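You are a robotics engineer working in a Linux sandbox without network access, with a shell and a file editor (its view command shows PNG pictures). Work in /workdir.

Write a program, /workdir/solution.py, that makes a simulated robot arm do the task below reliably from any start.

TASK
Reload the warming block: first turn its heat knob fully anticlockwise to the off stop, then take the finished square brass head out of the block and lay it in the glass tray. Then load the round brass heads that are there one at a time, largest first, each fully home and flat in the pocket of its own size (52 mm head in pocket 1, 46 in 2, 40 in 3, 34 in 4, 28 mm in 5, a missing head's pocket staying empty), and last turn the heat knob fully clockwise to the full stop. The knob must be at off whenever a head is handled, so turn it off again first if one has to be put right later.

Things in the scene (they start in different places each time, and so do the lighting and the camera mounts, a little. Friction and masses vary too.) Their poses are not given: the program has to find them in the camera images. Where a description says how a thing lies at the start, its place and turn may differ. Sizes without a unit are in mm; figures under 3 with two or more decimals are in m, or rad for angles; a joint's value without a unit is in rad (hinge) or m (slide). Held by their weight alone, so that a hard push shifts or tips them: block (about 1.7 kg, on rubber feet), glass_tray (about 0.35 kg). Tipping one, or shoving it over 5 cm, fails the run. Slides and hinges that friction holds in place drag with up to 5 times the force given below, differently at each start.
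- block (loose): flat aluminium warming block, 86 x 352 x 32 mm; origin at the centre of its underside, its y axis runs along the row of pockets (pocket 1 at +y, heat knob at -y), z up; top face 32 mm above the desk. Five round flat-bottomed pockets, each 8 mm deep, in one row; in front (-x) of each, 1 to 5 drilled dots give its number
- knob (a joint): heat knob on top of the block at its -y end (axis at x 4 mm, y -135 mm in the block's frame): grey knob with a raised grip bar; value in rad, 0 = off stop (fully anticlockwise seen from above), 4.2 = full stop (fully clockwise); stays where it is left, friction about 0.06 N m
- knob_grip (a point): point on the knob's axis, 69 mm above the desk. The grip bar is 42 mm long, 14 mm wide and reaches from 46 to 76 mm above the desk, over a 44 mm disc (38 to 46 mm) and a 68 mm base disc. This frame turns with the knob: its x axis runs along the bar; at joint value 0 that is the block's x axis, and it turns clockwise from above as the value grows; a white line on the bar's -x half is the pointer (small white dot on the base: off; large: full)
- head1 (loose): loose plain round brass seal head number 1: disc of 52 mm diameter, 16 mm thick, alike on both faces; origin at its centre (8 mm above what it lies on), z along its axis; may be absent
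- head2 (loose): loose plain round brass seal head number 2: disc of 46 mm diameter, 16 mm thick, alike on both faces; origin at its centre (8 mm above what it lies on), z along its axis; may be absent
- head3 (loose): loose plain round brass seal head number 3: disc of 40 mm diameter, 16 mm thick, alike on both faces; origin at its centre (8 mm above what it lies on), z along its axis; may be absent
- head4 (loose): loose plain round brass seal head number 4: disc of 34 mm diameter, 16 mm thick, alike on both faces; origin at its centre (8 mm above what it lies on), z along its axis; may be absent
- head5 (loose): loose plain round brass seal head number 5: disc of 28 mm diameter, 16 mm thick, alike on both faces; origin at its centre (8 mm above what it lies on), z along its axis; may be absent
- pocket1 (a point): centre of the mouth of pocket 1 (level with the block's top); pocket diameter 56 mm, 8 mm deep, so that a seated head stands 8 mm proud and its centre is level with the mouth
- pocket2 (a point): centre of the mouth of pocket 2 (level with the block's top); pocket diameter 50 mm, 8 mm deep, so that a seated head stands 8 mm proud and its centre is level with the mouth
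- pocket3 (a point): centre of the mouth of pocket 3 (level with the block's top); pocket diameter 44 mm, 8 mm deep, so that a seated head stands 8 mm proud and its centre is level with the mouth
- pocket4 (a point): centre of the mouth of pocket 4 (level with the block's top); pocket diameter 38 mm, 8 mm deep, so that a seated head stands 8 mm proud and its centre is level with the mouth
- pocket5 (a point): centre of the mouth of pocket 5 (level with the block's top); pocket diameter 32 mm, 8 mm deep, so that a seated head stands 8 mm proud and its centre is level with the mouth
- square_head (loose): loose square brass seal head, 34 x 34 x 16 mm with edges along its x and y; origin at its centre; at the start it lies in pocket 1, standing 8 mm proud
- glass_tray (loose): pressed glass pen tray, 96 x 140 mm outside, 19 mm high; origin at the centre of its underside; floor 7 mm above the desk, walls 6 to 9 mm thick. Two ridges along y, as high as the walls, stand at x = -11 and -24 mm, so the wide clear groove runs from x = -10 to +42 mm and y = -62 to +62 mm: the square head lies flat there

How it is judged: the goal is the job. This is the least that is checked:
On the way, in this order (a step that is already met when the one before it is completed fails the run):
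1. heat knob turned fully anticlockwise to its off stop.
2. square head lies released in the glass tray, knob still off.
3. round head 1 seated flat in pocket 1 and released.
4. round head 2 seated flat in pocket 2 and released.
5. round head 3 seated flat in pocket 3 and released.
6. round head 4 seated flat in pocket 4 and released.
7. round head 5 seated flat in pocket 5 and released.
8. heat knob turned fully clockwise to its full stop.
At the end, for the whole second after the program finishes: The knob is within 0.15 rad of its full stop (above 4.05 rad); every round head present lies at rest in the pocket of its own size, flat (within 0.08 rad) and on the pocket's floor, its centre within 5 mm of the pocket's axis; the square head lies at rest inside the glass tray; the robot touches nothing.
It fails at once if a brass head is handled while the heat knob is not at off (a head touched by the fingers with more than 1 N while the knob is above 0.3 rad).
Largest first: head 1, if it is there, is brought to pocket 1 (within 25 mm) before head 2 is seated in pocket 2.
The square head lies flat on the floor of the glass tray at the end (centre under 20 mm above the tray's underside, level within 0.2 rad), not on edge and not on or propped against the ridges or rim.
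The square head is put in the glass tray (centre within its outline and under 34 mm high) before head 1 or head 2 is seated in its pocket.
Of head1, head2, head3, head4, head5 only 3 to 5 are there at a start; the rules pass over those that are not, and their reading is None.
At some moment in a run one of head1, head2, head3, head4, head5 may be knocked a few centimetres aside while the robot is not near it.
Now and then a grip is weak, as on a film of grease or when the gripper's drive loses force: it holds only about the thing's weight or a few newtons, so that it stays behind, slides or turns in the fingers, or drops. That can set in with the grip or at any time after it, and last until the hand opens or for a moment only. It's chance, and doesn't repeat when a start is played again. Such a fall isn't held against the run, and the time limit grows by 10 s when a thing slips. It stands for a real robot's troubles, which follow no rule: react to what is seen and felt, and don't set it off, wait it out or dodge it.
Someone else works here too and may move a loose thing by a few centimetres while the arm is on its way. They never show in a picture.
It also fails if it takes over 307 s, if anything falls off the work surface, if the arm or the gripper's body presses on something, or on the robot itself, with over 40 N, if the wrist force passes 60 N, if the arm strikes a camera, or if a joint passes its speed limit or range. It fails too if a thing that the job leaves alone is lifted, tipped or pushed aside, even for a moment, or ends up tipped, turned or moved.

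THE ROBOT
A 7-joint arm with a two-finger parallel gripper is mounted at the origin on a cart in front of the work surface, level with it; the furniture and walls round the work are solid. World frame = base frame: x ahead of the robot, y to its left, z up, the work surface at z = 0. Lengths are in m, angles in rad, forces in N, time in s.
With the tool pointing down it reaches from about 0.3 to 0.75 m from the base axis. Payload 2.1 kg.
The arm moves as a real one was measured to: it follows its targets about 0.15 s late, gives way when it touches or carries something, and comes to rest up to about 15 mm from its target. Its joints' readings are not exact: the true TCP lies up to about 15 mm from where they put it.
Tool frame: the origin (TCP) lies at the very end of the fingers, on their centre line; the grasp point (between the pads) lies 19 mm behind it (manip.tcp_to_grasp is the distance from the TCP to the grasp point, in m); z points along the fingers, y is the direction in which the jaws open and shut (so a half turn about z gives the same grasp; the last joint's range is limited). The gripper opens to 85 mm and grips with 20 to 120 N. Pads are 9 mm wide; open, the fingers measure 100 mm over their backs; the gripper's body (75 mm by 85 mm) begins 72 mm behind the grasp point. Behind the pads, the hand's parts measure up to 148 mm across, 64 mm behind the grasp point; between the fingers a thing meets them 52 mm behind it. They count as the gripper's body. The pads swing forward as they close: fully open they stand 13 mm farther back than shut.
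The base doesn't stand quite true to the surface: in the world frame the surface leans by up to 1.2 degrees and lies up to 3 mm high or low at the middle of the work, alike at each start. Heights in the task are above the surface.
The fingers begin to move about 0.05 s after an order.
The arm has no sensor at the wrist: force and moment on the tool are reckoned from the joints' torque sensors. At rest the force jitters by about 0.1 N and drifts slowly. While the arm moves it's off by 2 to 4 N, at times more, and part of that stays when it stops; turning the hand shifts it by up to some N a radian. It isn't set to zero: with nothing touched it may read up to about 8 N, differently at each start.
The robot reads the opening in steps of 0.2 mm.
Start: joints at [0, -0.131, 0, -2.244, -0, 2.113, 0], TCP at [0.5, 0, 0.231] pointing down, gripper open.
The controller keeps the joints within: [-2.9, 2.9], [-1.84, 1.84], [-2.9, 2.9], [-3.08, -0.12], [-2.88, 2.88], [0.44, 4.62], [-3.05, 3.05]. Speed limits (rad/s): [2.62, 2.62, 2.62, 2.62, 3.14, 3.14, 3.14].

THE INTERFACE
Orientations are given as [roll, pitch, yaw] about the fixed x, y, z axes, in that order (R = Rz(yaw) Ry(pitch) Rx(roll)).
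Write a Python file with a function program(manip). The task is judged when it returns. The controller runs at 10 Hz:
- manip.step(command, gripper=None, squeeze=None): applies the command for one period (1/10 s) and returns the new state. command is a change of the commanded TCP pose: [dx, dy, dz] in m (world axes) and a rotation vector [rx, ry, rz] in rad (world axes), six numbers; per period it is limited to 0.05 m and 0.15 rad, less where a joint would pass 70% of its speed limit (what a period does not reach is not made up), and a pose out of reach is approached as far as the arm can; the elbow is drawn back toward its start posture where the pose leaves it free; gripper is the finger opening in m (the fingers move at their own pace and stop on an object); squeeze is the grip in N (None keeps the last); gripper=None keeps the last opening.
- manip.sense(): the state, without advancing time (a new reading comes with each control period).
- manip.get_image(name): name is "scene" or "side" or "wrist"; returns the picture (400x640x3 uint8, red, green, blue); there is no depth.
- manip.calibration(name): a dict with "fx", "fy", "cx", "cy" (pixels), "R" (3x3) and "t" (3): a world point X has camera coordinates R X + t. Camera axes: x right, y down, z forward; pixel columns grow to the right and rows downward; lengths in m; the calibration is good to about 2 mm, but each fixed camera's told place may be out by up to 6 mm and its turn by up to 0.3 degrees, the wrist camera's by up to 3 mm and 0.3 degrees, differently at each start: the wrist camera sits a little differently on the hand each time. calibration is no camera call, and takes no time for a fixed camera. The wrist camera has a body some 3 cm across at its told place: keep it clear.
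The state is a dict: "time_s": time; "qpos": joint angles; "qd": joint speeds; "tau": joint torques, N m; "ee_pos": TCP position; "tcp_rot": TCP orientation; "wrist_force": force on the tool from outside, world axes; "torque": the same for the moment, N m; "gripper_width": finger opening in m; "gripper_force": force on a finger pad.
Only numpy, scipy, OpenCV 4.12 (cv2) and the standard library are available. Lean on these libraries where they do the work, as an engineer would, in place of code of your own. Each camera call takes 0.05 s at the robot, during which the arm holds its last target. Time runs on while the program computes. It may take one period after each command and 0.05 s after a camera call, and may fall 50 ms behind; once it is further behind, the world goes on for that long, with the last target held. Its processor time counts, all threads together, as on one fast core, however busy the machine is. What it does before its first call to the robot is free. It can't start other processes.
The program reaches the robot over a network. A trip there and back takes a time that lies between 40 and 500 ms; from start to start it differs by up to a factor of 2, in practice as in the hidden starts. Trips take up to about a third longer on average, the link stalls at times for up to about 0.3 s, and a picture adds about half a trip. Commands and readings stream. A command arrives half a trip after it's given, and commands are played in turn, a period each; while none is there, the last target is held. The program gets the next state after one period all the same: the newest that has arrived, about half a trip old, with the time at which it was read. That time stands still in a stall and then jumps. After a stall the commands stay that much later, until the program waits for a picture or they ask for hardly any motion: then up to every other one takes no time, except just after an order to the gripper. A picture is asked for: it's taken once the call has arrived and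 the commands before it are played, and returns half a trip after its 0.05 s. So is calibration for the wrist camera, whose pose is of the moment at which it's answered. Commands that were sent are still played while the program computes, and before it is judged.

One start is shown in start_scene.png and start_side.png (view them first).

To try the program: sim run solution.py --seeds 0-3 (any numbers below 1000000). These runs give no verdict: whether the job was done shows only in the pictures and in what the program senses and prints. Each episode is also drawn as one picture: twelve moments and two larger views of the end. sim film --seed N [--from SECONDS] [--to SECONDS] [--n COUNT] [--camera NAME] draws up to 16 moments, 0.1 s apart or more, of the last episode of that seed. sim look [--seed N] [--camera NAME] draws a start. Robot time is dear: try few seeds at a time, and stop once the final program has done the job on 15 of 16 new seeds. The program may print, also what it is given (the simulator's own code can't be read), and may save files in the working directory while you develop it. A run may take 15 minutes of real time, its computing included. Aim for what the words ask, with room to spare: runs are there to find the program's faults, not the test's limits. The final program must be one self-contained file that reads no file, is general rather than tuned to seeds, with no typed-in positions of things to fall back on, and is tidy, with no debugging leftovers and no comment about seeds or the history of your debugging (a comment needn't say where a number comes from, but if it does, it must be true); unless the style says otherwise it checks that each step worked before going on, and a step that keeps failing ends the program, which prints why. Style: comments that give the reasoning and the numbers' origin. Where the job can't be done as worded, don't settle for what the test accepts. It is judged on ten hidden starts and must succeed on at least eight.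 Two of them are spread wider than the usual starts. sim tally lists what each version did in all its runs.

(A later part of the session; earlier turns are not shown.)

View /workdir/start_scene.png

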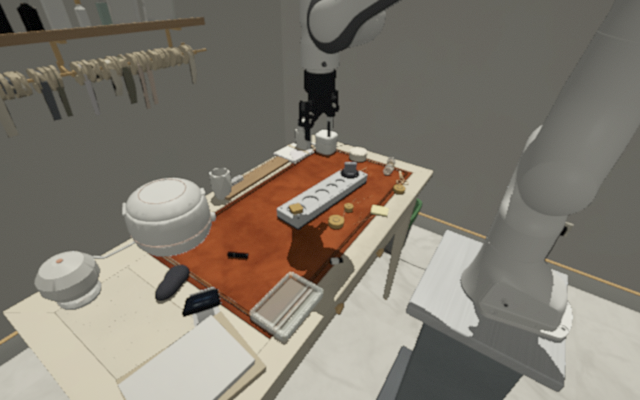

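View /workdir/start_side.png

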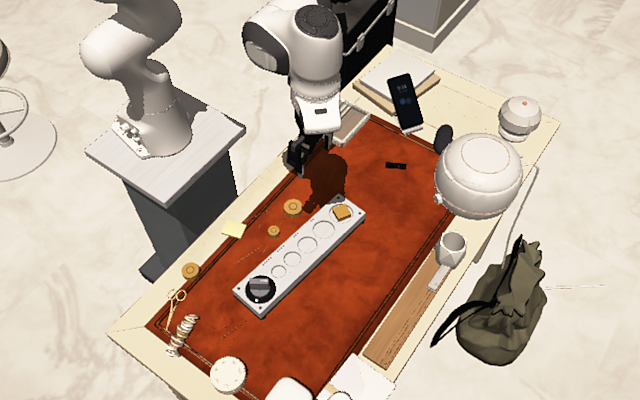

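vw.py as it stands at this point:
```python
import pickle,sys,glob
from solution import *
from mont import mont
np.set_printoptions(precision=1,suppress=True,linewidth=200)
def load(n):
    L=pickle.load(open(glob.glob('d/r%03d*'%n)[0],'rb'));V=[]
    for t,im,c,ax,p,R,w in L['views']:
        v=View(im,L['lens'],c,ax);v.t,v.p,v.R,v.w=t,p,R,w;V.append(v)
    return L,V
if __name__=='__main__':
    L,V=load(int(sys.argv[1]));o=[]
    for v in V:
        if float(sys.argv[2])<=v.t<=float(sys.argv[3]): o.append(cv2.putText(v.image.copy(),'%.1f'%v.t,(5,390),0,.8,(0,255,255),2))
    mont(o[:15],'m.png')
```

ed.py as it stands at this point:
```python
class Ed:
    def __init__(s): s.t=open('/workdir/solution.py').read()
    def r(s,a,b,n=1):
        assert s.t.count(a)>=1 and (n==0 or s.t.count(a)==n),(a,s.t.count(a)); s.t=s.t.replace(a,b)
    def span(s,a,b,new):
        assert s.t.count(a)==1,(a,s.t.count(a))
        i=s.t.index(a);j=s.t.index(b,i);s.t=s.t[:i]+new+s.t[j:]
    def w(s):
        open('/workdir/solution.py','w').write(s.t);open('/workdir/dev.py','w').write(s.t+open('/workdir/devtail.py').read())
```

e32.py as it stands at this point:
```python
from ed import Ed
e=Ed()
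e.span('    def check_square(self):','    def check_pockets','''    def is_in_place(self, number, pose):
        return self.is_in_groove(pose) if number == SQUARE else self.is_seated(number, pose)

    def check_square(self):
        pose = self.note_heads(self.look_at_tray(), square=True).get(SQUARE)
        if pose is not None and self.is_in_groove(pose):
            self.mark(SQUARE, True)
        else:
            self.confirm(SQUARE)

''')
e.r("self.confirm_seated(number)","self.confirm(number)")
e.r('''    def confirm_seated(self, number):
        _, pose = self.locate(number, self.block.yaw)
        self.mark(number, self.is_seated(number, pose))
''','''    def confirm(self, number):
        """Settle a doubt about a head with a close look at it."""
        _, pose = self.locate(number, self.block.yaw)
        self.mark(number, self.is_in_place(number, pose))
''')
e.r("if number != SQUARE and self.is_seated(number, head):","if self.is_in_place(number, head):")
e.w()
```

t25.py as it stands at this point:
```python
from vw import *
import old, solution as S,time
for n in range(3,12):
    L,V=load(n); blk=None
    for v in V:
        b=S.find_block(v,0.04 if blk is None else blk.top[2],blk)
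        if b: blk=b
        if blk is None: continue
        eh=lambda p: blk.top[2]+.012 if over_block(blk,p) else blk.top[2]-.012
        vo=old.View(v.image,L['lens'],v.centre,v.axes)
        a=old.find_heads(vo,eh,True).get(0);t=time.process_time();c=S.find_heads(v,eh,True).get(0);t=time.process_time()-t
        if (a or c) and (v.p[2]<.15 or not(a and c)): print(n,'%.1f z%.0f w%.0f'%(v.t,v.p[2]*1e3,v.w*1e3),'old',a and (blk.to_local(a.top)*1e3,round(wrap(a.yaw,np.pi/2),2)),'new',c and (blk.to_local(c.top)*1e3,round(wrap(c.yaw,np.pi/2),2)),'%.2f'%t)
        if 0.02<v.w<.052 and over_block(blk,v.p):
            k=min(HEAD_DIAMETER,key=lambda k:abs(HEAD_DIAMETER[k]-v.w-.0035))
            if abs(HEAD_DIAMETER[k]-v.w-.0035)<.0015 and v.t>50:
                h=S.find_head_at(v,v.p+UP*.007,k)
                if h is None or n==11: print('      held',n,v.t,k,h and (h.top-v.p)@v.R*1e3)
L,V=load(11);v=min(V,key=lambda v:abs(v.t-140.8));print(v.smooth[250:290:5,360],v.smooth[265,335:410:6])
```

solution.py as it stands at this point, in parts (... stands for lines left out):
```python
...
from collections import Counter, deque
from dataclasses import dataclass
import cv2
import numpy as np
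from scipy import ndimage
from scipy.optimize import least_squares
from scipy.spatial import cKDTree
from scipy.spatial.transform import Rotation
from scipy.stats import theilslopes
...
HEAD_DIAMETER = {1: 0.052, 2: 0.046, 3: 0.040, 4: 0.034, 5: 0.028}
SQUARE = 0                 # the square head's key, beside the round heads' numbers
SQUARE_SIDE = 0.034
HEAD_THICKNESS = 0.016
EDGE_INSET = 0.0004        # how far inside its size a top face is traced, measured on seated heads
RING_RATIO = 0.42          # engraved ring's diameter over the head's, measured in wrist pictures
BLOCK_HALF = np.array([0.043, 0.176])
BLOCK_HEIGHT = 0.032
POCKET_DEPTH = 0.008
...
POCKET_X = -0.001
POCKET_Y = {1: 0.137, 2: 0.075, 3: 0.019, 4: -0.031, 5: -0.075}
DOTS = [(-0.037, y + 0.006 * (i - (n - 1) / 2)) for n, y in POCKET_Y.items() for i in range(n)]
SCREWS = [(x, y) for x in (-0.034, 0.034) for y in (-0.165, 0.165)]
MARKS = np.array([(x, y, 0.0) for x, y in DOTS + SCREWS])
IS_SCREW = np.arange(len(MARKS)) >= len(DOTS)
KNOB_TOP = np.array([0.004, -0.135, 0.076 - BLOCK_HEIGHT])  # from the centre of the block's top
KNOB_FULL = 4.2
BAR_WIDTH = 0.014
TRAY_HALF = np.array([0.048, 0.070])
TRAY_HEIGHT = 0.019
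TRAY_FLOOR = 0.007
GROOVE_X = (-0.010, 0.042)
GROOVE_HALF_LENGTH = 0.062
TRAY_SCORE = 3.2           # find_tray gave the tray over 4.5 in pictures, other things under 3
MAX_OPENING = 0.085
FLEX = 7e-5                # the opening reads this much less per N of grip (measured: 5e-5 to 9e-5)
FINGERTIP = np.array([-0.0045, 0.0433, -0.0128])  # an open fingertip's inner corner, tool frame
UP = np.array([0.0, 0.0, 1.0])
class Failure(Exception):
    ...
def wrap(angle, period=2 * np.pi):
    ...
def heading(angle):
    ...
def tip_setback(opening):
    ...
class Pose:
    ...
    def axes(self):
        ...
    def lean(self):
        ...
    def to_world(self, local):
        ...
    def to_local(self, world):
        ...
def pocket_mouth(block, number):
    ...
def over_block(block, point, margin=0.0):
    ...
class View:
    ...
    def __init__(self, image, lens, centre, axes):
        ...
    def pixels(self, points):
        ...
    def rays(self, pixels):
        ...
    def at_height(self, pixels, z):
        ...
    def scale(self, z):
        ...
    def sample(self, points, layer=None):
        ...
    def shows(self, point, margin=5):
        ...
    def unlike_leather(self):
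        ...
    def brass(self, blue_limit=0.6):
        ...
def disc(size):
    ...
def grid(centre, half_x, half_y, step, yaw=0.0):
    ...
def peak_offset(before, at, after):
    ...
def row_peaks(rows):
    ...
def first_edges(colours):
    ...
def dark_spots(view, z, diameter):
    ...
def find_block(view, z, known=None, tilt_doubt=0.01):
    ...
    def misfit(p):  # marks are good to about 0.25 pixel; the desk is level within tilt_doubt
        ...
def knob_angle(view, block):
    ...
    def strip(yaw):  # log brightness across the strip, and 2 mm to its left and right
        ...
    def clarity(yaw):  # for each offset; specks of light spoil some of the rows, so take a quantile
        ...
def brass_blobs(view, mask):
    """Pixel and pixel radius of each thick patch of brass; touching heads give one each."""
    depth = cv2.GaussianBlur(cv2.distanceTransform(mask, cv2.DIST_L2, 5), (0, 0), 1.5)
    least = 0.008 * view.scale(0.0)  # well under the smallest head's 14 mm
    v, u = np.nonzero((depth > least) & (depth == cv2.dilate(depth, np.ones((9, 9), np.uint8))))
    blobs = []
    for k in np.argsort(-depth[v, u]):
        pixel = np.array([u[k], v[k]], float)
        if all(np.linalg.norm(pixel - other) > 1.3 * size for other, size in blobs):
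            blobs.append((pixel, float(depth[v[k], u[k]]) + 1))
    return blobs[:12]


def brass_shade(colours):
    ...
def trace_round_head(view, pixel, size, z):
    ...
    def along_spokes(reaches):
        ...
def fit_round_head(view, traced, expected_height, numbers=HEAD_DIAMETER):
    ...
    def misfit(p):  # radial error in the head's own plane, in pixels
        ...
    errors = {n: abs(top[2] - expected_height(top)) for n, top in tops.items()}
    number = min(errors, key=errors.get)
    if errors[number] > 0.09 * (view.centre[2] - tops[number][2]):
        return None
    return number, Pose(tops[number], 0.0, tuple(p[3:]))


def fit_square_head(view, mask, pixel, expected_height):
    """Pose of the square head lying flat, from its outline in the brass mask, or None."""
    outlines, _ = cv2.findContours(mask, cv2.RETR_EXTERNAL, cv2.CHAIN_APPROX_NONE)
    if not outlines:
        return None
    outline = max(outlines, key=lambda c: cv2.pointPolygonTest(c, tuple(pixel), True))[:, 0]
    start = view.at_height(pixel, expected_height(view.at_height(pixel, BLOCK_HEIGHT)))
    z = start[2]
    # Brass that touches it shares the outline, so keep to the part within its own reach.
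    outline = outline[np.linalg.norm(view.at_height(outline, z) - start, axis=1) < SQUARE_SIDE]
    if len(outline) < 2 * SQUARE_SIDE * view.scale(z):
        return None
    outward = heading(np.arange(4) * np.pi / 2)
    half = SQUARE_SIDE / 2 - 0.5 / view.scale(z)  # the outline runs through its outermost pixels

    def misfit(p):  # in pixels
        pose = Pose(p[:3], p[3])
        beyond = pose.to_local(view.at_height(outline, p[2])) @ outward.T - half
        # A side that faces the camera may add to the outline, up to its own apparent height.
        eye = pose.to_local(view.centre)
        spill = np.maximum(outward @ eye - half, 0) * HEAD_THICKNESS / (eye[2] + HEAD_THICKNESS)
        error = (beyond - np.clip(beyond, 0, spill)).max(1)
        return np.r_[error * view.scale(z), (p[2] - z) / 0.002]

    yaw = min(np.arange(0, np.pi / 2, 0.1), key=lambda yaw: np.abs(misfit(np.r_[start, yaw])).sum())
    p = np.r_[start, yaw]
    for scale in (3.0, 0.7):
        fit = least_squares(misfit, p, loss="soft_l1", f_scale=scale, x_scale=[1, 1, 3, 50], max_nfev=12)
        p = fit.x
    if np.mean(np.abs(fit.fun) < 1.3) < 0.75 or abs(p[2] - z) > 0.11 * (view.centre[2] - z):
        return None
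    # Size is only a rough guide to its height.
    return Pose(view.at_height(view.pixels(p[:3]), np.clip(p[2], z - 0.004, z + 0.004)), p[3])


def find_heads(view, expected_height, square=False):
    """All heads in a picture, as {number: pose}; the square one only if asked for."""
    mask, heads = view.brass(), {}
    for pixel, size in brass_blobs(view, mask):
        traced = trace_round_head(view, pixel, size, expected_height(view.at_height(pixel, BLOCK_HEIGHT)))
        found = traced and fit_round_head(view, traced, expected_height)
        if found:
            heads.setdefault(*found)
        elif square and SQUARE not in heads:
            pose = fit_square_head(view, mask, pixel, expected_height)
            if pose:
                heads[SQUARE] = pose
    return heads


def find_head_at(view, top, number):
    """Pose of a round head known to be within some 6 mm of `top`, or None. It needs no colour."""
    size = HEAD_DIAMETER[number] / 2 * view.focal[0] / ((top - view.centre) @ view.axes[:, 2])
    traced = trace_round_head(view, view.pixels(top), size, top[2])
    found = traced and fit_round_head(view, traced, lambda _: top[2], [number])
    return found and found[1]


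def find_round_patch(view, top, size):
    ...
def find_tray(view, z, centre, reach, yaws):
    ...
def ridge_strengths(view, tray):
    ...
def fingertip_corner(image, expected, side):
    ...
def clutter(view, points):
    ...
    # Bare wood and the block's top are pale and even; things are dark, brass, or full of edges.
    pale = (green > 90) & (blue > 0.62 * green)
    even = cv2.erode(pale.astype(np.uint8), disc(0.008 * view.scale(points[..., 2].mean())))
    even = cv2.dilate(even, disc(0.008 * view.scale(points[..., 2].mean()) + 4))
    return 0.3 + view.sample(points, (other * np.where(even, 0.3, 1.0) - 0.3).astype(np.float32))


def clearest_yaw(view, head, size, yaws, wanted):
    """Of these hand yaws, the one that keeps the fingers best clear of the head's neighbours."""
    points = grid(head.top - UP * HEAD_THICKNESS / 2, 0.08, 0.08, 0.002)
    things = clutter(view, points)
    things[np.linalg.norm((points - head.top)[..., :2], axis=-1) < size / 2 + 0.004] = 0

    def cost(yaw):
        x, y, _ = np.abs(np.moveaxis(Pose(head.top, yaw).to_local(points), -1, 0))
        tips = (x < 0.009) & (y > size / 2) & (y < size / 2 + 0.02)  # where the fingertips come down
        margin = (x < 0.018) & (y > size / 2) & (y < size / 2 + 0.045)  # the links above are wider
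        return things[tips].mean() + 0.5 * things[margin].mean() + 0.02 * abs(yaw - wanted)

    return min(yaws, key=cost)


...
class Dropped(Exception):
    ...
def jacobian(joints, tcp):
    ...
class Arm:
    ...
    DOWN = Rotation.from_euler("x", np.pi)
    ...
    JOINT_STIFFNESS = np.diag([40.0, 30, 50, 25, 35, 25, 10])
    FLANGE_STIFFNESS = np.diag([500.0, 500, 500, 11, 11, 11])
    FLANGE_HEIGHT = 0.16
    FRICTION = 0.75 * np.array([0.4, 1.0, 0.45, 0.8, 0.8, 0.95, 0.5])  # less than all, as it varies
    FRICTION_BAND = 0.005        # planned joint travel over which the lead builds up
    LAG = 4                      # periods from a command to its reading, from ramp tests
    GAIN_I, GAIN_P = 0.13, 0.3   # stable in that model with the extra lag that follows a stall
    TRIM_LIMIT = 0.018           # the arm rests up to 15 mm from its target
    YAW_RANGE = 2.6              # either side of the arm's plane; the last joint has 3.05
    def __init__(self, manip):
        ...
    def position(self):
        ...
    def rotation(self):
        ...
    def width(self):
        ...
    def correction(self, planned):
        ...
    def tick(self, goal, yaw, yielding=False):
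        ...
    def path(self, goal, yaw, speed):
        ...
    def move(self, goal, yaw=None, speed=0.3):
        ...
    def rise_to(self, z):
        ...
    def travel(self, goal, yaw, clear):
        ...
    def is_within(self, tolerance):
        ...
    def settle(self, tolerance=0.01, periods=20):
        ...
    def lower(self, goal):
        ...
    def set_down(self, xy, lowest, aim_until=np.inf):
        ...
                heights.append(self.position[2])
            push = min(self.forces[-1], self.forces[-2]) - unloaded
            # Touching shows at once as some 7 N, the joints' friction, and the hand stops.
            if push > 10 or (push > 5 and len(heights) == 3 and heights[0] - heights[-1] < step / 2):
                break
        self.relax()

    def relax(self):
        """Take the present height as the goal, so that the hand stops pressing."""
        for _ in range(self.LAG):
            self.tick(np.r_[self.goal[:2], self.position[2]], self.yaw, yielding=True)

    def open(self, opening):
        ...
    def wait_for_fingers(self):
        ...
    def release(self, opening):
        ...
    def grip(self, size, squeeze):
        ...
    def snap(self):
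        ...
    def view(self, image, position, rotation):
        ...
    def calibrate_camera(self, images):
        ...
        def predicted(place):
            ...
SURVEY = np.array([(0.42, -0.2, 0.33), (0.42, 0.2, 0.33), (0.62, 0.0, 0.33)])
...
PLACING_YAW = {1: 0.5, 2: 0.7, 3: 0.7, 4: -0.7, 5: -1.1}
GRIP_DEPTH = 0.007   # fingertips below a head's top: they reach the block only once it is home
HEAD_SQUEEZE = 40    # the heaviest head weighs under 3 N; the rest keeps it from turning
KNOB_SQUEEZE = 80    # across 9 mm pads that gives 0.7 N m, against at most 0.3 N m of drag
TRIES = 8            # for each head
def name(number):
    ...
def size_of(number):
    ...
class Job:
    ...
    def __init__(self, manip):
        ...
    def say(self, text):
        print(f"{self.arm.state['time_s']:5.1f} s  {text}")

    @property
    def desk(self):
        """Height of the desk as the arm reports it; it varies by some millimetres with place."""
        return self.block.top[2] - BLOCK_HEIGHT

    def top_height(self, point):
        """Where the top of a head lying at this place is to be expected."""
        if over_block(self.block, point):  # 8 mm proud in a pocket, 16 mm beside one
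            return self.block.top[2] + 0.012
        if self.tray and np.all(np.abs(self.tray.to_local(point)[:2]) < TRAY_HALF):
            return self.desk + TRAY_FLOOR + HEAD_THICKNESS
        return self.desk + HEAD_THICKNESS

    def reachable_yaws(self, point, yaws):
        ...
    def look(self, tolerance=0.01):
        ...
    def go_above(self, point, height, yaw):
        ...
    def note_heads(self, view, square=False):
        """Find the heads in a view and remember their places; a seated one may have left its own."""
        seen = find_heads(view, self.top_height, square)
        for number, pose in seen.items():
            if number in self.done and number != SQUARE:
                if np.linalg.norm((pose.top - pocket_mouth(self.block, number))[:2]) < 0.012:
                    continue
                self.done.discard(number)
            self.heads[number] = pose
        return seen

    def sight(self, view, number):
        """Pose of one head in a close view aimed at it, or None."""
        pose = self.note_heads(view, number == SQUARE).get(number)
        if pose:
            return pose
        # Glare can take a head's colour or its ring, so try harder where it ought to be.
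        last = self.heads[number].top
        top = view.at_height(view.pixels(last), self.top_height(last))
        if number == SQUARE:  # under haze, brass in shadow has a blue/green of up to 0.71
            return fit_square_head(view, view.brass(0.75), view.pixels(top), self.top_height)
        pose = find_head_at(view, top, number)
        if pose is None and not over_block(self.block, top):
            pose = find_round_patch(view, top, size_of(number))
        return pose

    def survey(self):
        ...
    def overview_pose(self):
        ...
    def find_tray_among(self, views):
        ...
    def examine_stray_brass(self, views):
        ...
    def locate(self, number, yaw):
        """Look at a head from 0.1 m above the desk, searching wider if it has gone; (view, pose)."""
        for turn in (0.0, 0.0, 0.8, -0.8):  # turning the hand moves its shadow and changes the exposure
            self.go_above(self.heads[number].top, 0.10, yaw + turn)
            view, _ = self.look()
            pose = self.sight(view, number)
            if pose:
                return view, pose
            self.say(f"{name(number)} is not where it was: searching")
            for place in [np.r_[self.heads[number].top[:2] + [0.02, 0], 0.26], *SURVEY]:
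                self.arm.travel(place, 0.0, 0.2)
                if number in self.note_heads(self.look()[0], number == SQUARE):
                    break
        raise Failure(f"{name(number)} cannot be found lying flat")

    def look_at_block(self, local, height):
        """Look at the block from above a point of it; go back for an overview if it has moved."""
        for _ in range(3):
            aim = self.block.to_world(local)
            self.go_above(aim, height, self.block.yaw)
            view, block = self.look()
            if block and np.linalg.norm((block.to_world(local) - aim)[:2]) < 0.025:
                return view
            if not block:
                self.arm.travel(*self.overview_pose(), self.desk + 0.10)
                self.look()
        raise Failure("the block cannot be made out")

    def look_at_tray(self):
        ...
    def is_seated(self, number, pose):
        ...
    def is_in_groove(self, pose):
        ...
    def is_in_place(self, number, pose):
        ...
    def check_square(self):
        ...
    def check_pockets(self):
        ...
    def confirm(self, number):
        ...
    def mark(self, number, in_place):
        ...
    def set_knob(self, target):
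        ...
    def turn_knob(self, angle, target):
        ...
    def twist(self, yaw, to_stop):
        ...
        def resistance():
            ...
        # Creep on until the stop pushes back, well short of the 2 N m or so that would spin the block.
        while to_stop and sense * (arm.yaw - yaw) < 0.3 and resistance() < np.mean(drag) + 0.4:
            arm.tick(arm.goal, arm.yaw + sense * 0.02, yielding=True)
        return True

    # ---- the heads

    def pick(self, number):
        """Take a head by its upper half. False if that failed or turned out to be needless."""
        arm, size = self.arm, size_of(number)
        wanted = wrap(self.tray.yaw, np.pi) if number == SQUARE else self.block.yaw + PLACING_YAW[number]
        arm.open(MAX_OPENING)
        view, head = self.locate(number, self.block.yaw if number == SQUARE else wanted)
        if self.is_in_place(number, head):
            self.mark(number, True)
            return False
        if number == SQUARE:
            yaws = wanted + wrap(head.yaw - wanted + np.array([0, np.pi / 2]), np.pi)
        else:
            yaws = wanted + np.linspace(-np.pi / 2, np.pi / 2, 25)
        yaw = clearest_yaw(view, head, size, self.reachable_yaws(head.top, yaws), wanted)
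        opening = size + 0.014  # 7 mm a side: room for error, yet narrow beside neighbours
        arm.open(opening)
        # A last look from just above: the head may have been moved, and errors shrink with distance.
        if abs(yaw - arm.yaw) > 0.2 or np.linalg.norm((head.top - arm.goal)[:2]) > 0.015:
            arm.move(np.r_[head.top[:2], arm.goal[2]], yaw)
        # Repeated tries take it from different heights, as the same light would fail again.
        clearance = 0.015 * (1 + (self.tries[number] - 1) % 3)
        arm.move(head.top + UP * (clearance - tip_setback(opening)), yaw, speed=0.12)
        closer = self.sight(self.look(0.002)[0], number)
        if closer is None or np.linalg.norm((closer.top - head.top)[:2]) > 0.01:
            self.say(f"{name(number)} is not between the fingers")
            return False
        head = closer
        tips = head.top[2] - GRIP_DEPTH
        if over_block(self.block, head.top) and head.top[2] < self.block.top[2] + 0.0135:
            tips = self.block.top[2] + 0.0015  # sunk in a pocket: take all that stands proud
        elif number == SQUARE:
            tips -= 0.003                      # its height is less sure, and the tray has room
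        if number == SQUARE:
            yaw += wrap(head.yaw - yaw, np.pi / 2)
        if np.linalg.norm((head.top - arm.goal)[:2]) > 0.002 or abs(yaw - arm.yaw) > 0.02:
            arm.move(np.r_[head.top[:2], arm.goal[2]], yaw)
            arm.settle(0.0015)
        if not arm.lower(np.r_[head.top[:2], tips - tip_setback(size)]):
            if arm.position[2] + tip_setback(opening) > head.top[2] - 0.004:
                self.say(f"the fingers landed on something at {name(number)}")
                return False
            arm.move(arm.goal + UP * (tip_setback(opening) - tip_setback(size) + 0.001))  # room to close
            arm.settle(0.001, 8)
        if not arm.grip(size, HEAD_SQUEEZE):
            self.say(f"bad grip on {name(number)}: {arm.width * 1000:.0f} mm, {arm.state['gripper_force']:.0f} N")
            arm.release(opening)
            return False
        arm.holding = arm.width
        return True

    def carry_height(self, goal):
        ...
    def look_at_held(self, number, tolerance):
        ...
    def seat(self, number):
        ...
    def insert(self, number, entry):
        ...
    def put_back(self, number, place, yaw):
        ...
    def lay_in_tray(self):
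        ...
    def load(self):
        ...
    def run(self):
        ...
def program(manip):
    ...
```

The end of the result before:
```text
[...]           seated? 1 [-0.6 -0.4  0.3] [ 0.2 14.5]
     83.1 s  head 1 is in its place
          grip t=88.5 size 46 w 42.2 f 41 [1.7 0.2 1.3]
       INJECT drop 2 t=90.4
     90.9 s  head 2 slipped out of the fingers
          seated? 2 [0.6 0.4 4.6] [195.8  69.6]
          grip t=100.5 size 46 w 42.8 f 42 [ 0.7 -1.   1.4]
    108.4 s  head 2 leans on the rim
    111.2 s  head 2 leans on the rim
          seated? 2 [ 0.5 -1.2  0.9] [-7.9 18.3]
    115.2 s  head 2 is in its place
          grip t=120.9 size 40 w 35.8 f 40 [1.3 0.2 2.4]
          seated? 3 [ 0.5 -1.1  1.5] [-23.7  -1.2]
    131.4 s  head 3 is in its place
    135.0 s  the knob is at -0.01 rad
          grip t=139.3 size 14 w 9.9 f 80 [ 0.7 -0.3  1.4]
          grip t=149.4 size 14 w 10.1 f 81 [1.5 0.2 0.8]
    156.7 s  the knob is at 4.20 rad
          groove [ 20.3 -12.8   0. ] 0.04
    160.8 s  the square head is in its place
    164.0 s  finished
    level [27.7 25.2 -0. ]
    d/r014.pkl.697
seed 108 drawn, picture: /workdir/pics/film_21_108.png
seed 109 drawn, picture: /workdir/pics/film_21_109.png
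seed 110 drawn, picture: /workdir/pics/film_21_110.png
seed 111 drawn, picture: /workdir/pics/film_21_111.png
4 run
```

```bash
cd /workdir && python3 vw.py 13 41 53; cp m.png m1.png; python3 vw.py 12 60 80; cp m.png m2.png; python3 vw.py 15 66 93
```

View /workdir/m1.png

View /workdir/m2.png

View /workdir/m.png

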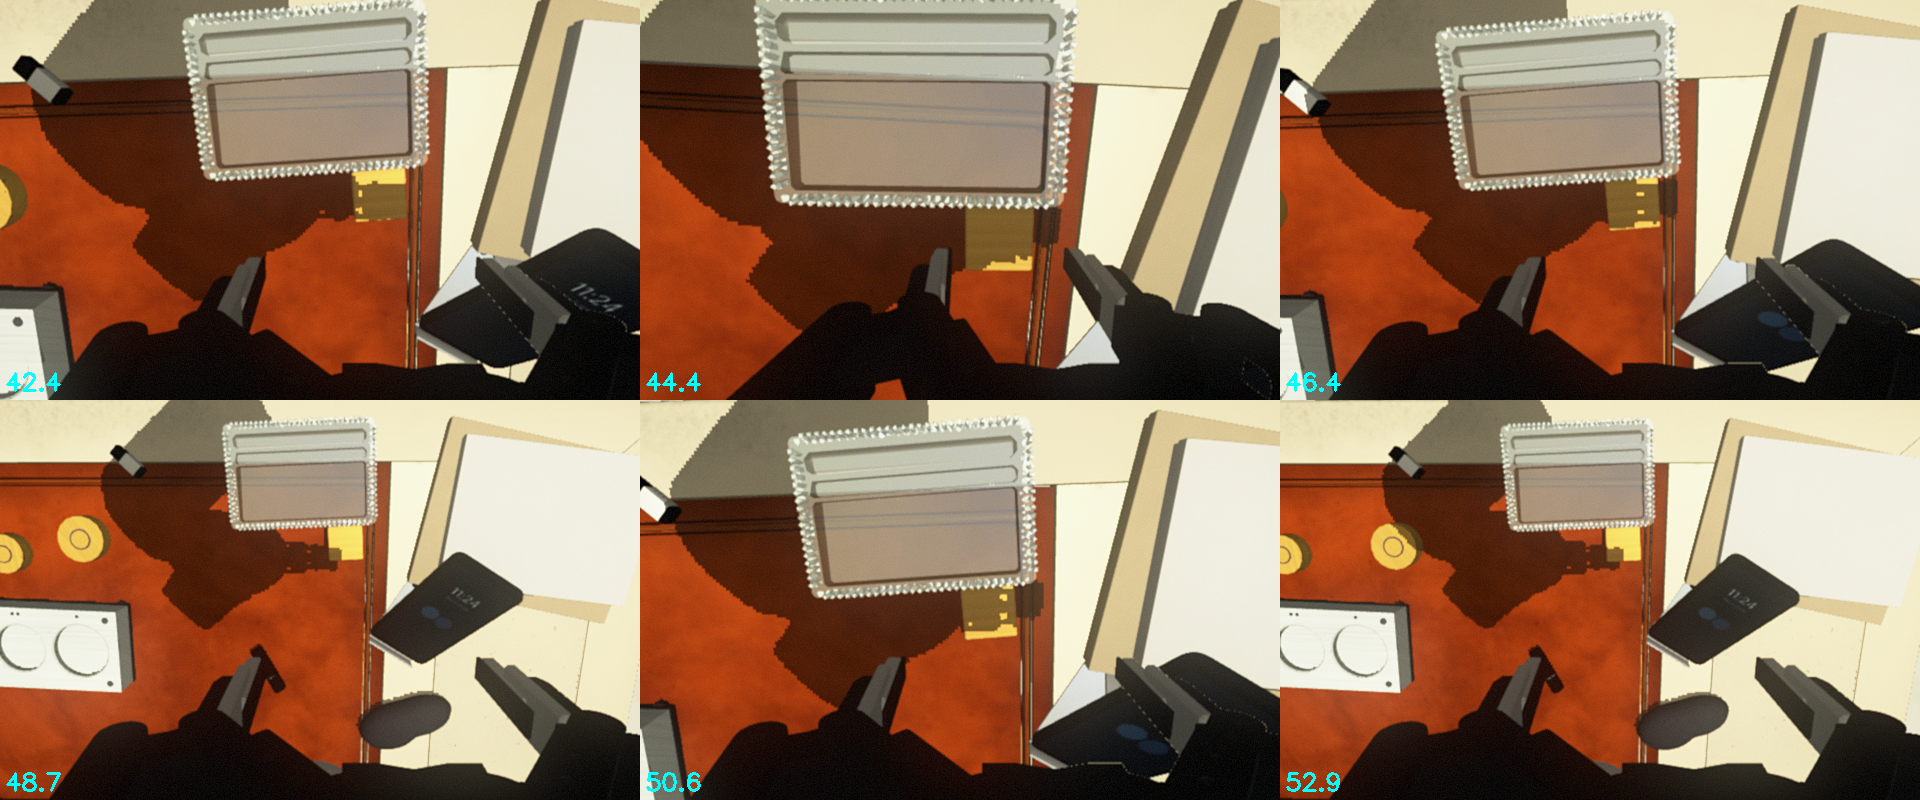

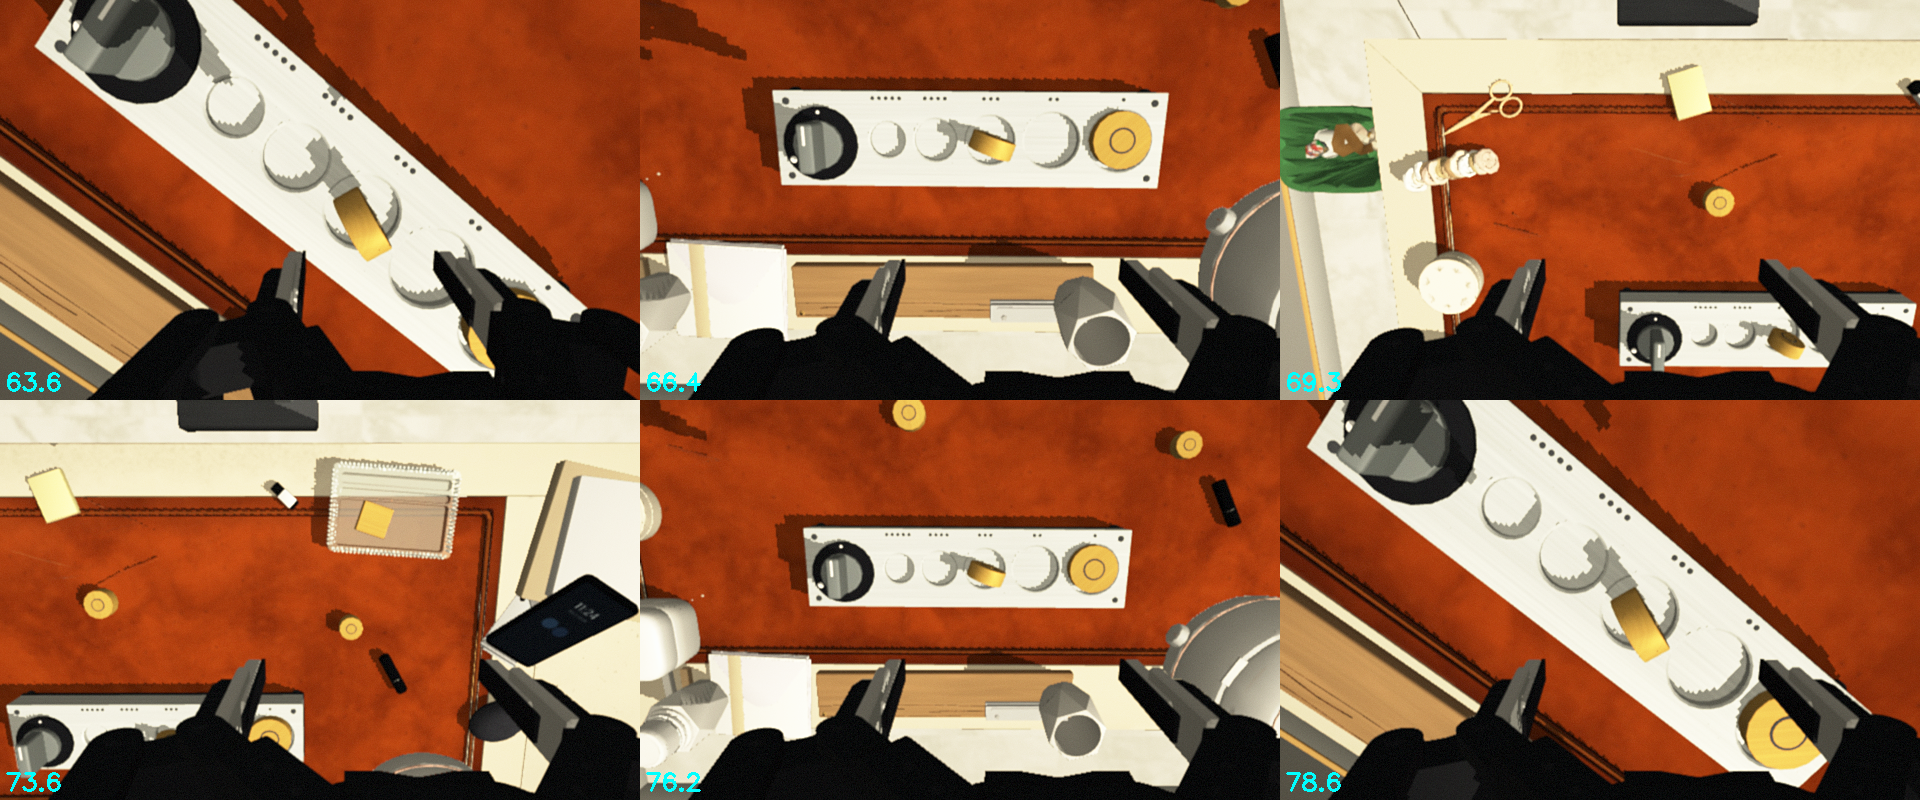

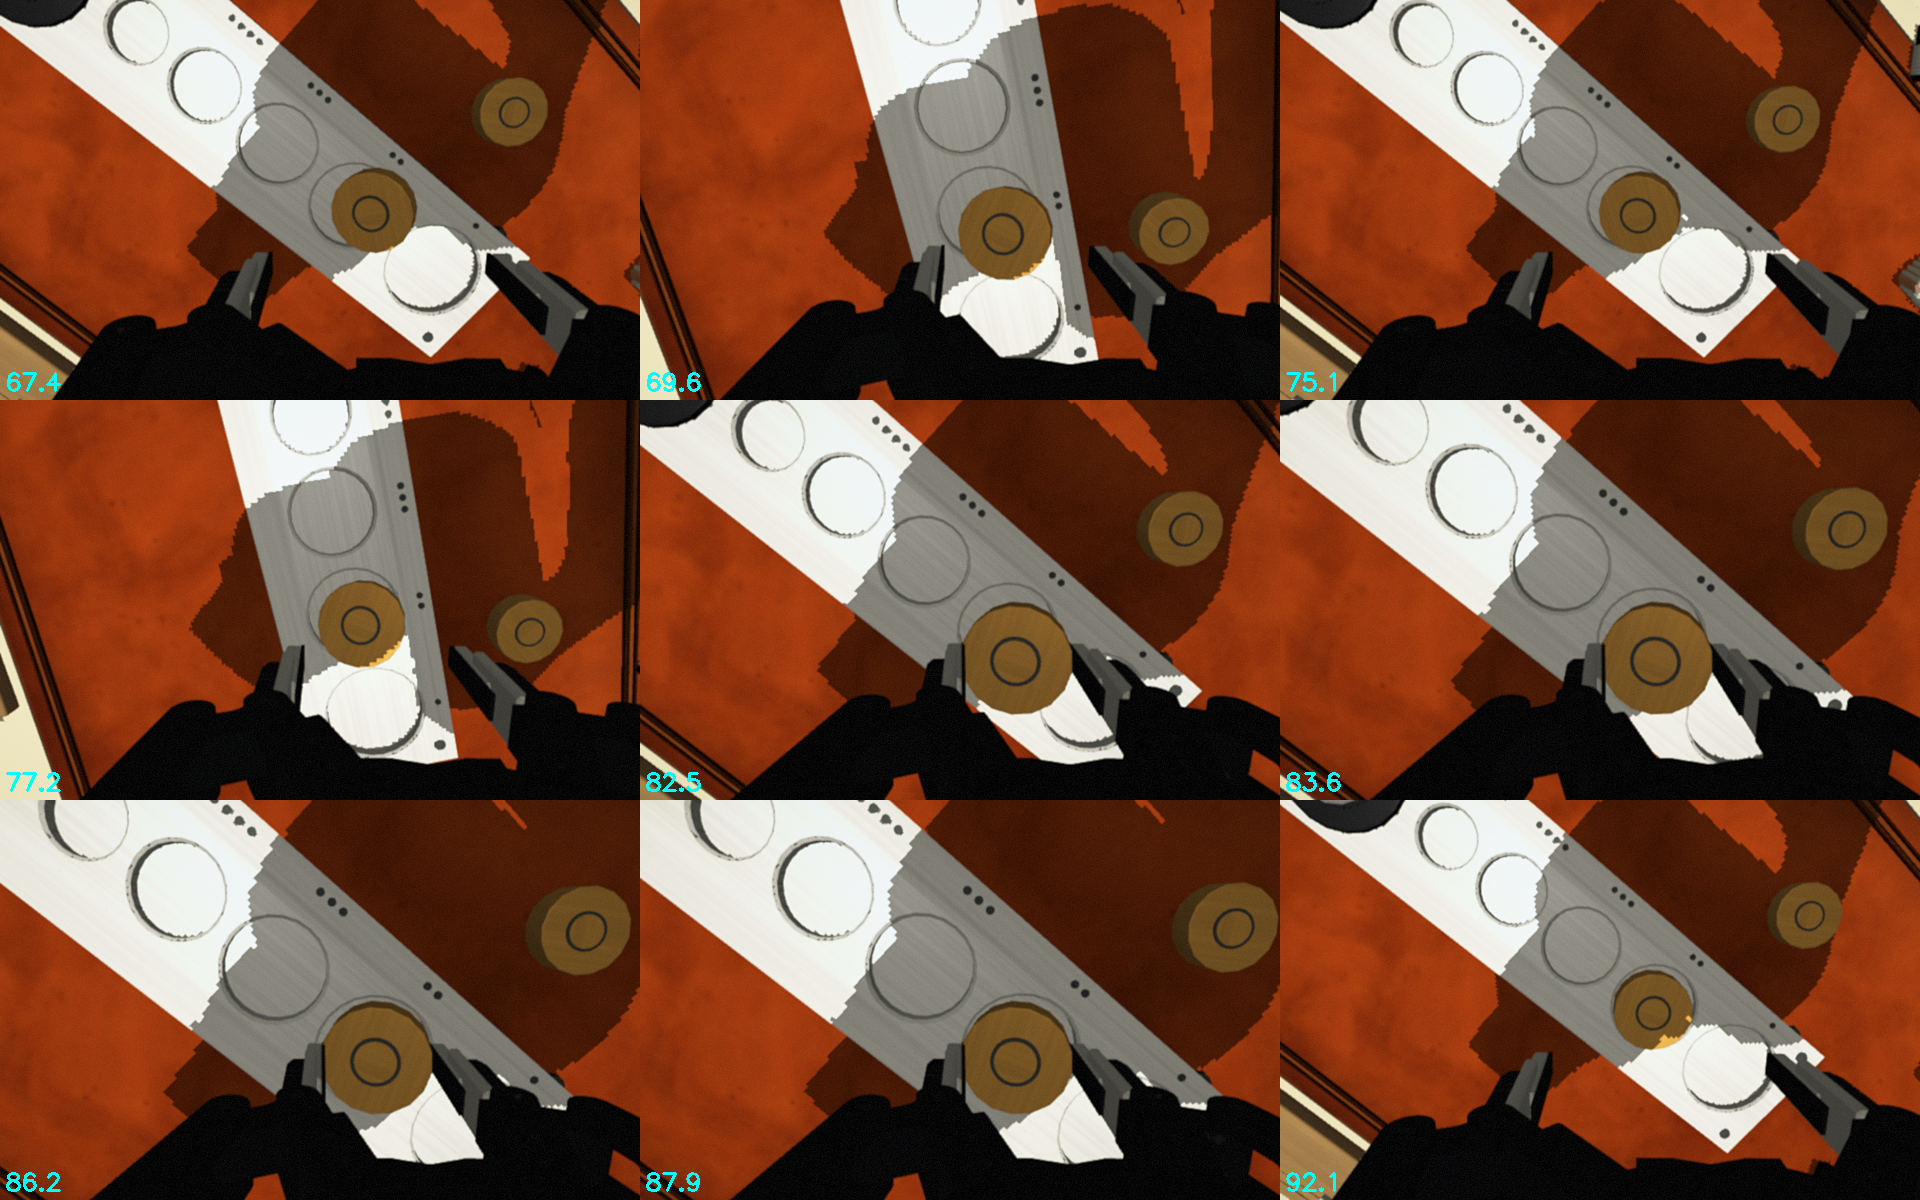

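```bash
cd /workdir && cp solution.py old.py && cat > e35.py <<'E'
from ed import Ed
e=Ed()
e.r('''def fit_square_head(view, mask, pixel, expected_height):
    """Pose of the square head lying flat, from its outline in the brass mask, or None."""
    outlines, _ = cv2.findContours(mask, cv2.RETR_EXTERNAL, cv2.CHAIN_APPROX_NONE)
    if not outlines:
        return None
    outline = max(outlines, key=lambda c: cv2.pointPolygonTest(c, tuple(pixel), True))[:, 0]
''','''def outline_round(mask, pixel):
    """Pixels on the outline of the patch of a mask at, or nearest to, a pixel."""
    outlines, _ = cv2.findContours(mask, cv2.RETR_EXTERNAL, cv2.CHAIN_APPROX_NONE)
    return max(outlines, key=lambda c: cv2.pointPolygonTest(c, tuple(pixel), True), default=np.zeros((1, 1, 2)))[:, 0]


def fit_square_head(view, mask, pixel, expected_height, share=0.75):
    """Pose of the square head lying flat, or None unless this share of its outline fits."""
    outline = outline_round(mask, pixel)
''')
e.r('''    for scale in (3.0, 0.7):
        fit = least_squares(misfit, p, loss="soft_l1", f_scale=scale,''','''    for loss, scale in (("soft_l1", 3.0), ("cauchy", 0.7)):
        fit = least_squares(misfit, p, loss=loss, f_scale=scale,''')
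e.r("< 1.3) < 0.75 or","< 1.3) < share or")
e.span('def find_heads(','def find_head_at','''def find_heads(view, expected_height, square_near=None):
    """All heads in a picture, as {number: pose}; the square one only if told about where it is."""
    mask, heads, squares = view.brass(), {}, []
    for pixel, size in brass_blobs(view, mask):
        traced = trace_round_head(view, pixel, size, expected_height(view.at_height(pixel, BLOCK_HEIGHT)))
        found = traced and fit_round_head(view, traced, expected_height)
        if found:
            heads.setdefault(*found)
        elif square_near is not None:
            squares.append(fit_square_head(view, mask, pixel, expected_height))
    if any(squares):  # a half-hidden round head can pass for it
        heads[SQUARE] = min(filter(None, squares), key=lambda pose: np.linalg.norm(pose.top - square_near))
    return heads


def find_standing_head(view, top, size):
    """Pose of a head standing on edge right below the camera, its y along the head's axis, or None."""
    waist = top[2] - 0.4 * size  # in perspective the outline is widest a little above the middle
    outline = view.at_height(outline_round(view.brass(), view.pixels(top)), waist)
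    middle, sides, degrees = cv2.minAreaRect(outline[:, :2].astype(np.float32))
    if not (0.8 < max(sides) / size < 1.25 and 0.8 < min(sides) / HEAD_THICKNESS < 1.5):
        return None
    return Pose(np.r_[middle, top[2]], np.radians(degrees) + np.pi / 2 * (sides[1] > sides[0]))


''')
e.r("least = 0.008 * view.scale(0.0)  # well under the smallest head's 14 mm","least = 0.007 * view.scale(0.0)  # a head on edge still has 8 mm")
e.r("seen = find_heads(view, self.top_height, square)","seen = find_heads(view, self.top_height, self.heads[SQUARE].top if square else None)")
e.r('''        if number == SQUARE:  # under haze, brass in shadow has a blue/green of up to 0.71
            return fit_square_head(view, view.brass(0.75), view.pixels(top), self.top_height)
''','''        if number == SQUARE:  # the tray's rim may hide an edge; haze takes its blue/green up to 0.71
            fits = (fit_square_head(view, view.brass(limit), view.pixels(top), self.top_height, 0.55) for limit in (0.6, 0.75))
            return next(filter(None, fits), None)
''')
e.span('''            self.say(f"{name(number)} is not where it was''','''    def look_at_block''','''            self.search(number)
        raise Failure(f"{name(number)} cannot be found lying flat")

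    def search(self, number):
        self.say(f"{name(number)} is not where it was: searching")
        for place in [np.r_[self.heads[number].top[:2] + [0.02, 0], 0.26], *SURVEY]:
            self.arm.travel(place, 0.0, 0.2)
            view, _ = self.look()
            if number in self.note_heads(view, number == SQUARE) or self.topple(number, view):
                return

    def topple(self, number, view):
        """A dropped head may stand on edge. If the view shows one that does, push it over."""
        arm, size = self.arm, size_of(number)

        def top_at(pixel):
            point = view.at_height(pixel, self.desk + 0.04)
            return view.at_height(pixel, self.top_height(point) - HEAD_THICKNESS + size)

        def apart(top, key):
            return np.linalg.norm((top - self.heads[key].top)[:2])

        tops = [top_at(pixel) for pixel, radius in brass_blobs(view, view.brass()) if radius < 0.6 * size * view.scale(0.05)]
        tops = [top for top in tops if apart(top, number) < 0.2 and all(apart(top, n) > 0.025 for n in self.heads if n != number)]
        if not tops:
            return False
        top = min(tops, key=lambda top: apart(top, number))
        self.go_above(top - Arm.DOWN.apply(arm.camera_place), 0.13, 0.0)
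        head = find_standing_head(self.look()[0], top, size)
        if head is None:
            return False
        self.say(f"{name(number)} stands on edge: pushing it over")
        yaw = wrap(head.yaw, np.pi)
        # On the block it should fall towards the middle, and elsewhere away from the block.
        inward = self.block.to_world([0, np.clip(self.block.to_local(head.top)[1], -0.14, 0.14), 0]) - head.top
        push = heading(yaw + np.pi / 2)
        push *= np.sign(push @ inward) * (1 if over_block(self.block, head.top) else -1)
        arm.open(0.05)
        arm.travel(head.top + UP * 0.012, yaw, self.desk + 0.10)
        arm.settle(0.003)
        # A finger 8 mm below its top crosses 17 mm of air, then tips it past its balance.
        if arm.lower(head.top - UP * (0.008 + tip_setback(0.05))):
            arm.nudge(arm.goal + push * 0.04)
        arm.rise_to(self.desk + 0.10)
        arm.open(MAX_OPENING)
        self.heads[number] = Pose(head.top + push * size / 2)
        return True

''')
e.r('''    def relax(self):''','''    def nudge(self, goal):
        """Push slowly sideways towards a goal, giving up at 10 N: more would shift the block."""
        unloaded = np.array(self.state["wrist_force"])
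        for pose in self.path(goal, self.yaw, 0.03):
            self.tick(*pose)
            if np.linalg.norm(self.state["wrist_force"] - unloaded) > 10:
                return self.move(self.position)
        self.settle()

    def relax(self):''')
e.r("if self.is_in_place(number, head):\n","if number != SQUARE and self.is_seated(number, head):\n")
e.r('''def clearest_yaw(view, head, size, yaws, wanted):
    """Of these hand yaws, the one that keeps the fingers best clear of the head's neighbours."""
    points = grid(head.top - UP * HEAD_THICKNESS / 2, 0.08, 0.08, 0.002)
    things = clutter(view, points)
''','''def clearest_yaw(view, head, size, yaws, wanted, solid):
    """Of these hand yaws, the one that keeps the fingers best clear of the head's neighbours.

    solid(points) marks what is known to be in the way, whatever the picture shows.
    """
    points = grid(head.top - UP * HEAD_THICKNESS / 2, 0.08, 0.08, 0.002)
    things = np.maximum(clutter(view, points), 1.5 * solid(points))
''')
e.r('''        else:
            yaws = wanted + np.linspace(-np.pi / 2, np.pi / 2, 25)
        yaw = clearest_yaw(view, head, size, self.reachable_yaws(head.top, yaws), wanted)
''','''        elif head.lean > 0.15:  # propped on a rim: its sides are upright only across the slope
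            downhill = np.arctan2(head.axes[1, 2], head.axes[0, 2])
            yaws = wanted + wrap(downhill - wanted, np.pi) + np.linspace(-0.3, 0.3, 5)
        else:
            yaws = wanted + np.linspace(-np.pi / 2, np.pi / 2, 25)
        yaw = clearest_yaw(view, head, size, self.reachable_yaws(head.top, yaws) or [wanted], wanted,
                           lambda points: self.in_the_way(head, points))
''')
e.r('''    def pick(self, number):''','''    def in_the_way(self, head, points):
        """Where block and tray stand higher than the fingertips will go to take this head."""
        x, y, _ = np.moveaxis(self.tray.to_local(points), -1, 0)
        groove = (GROOVE_X[0] < x) & (x < GROOVE_X[1]) & (np.abs(y) < GROOVE_HALF_LENGTH)
        solid = (np.abs(x) < TRAY_HALF[0]) & (np.abs(y) < TRAY_HALF[1]) & ~(groove & self.over_tray(head.top))
        if not over_block(self.block, head.top):
            solid |= np.all(np.abs(self.block.to_local(points)[..., :2]) < BLOCK_HALF, axis=-1)
        return solid

    def pick(self, number):''')
e.r('''        if self.tray and np.all(np.abs(self.tray.to_local(point)[:2]) < TRAY_HALF):
''','''        if self.over_tray(point):
''')
e.r('''    def top_height(self, point):''','''    def over_tray(self, point):
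        return bool(np.all(np.abs(self.tray.to_local(point)[:2]) < TRAY_HALF))

    def top_height(self, point):''')
e.w()
E
python3 e35.py; sed -i 's/old.find_heads(vo,eh,True)/old.find_heads(vo,eh,True)/; s/S.find_heads(v,eh,True)/S.find_heads(v,eh,v.p)/; s/range(3,12)/range(3,16)/' t25.py;  python3 t25.py | sed 's/np.float64//g;s/array//g' | grep None
cat > t26.py <<'E'
from vw import *
L,V=load(13)
for v in V:
    if 42<v.t<90 and v.p[2]<.15:
        eh=lambda p:.019
        if v.t<43: top=find_heads(v,eh,v.p)[0].top
        f=[fit_square_head(v,v.brass(l),v.pixels(top),eh,.55) for l in (.6,.75)]
        print(v.t,[x and ((x.top*1e3).round(1),round(wrap(x.yaw,np.pi/2),2)) for x in f])
L,V=load(12)
for v in V:
    if 63<v.t<67:
        for px,r in brass_blobs(v,v.brass()):
            top=v.at_height(px,.04+.036); print(v.t,px,r/v.scale(.05),find_standing_head(v,top,.04))
E
python3 t26.py
```

```text
5 72.2 z109 w85 old None new (([-154.7,  364.8,  -14.8]), (0.12)) 0.05
8 11.2 z230 w85 old (([ -1.4, 136.5,   8. ]), (-0.21)) new None 0.07
9 148.0 z127 w85 old None new (([-4.6, 69.1, 16.3]), (0.19)) 0.03
13 82.7 z109 w85 old (([-120.3,  408.7,  -20.3]), (0.06)) new None 0.04
13 127.1 z104 w85 old (([-116.1,  410.3,  -20.3]), (0.05)) new None 0.02
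14 10.7 z330 w85 old None new (([ -2.6, 131.9,  11.7]), (0.58)) 0.08
15 60.3 z102 w85 old None new (([-95. , 318. , -15.6]), (-0.05)) 0.04
42.3917 [(array([429.2, 358. ,  18.4]), np.float64(0.06)), (array([428.8, 357.8,  19.6]), np.float64(0.06))]
44.3583 [(array([431.4, 357.7,  15.9]), np.float64(0.02)), None]
46.375 [(array([429. , 358.1,  18.7]), np.float64(0.06)), None]
50.6167 [(array([429. , 357.7,  19.9]), np.float64(0.06)), None]
54.825 [None, None]
59.6083 [(array([429.4, 359.2,  21.7]), np.float64(0.08)), (array([428.8, 359.4,  23. ]), np.float64(0.07))]
62.1417 [(array([430.4, 357.3,  17.5]), np.float64(0.02)), None]
64.1667 [(array([429.5, 357.8,  17.6]), np.float64(0.07)), None]
68.575 [(array([429.3, 357.9,  19.2]), np.float64(0.05)), None]
72.9083 [None, None]
77.525 [(array([429.4, 359.1,  21.1]), np.float64(0.07)), (array([428.7, 359.4,  22.8]), np.float64(0.07))]
80.7 [(array([430.2, 356.2,  18.5]), np.float64(0.04)), None]
82.7333 [(array([429.1, 358.1,  18.7]), np.float64(0.07)), None]
86.3667 [(array([430.8, 357.9,  18.5]), np.float64(0.06)), (array([430.6, 358.2,  19.2]), np.float64(0.07))]
63.6 [ 38. 257.] 0.021631642351609335 None
63.6 [103. 302.] 0.02098775181909049 None
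63.6 [366. 234.] 0.008679386453198478 Pose(top=array([ 0.6, -0. ,  0.1]), yaw=np.float64(1.230516244832202), tilt=(0.0, 0.0))
66.3833 [481. 139.] 0.02528859670434912 None
66.3833 [316. 290.] 0.022641722894408044 None
66.3833 [180. 289.] 0.021348933573839764 None
66.3833 [387. 281.] 0.015216508421517365 None
66.3833 [360. 149.] 0.009154231648429352 Pose(top=array([0.6, 0. , 0.1]), yaw=np.float64(1.2329450477463544), tilt=(0.0, 0.0))
```

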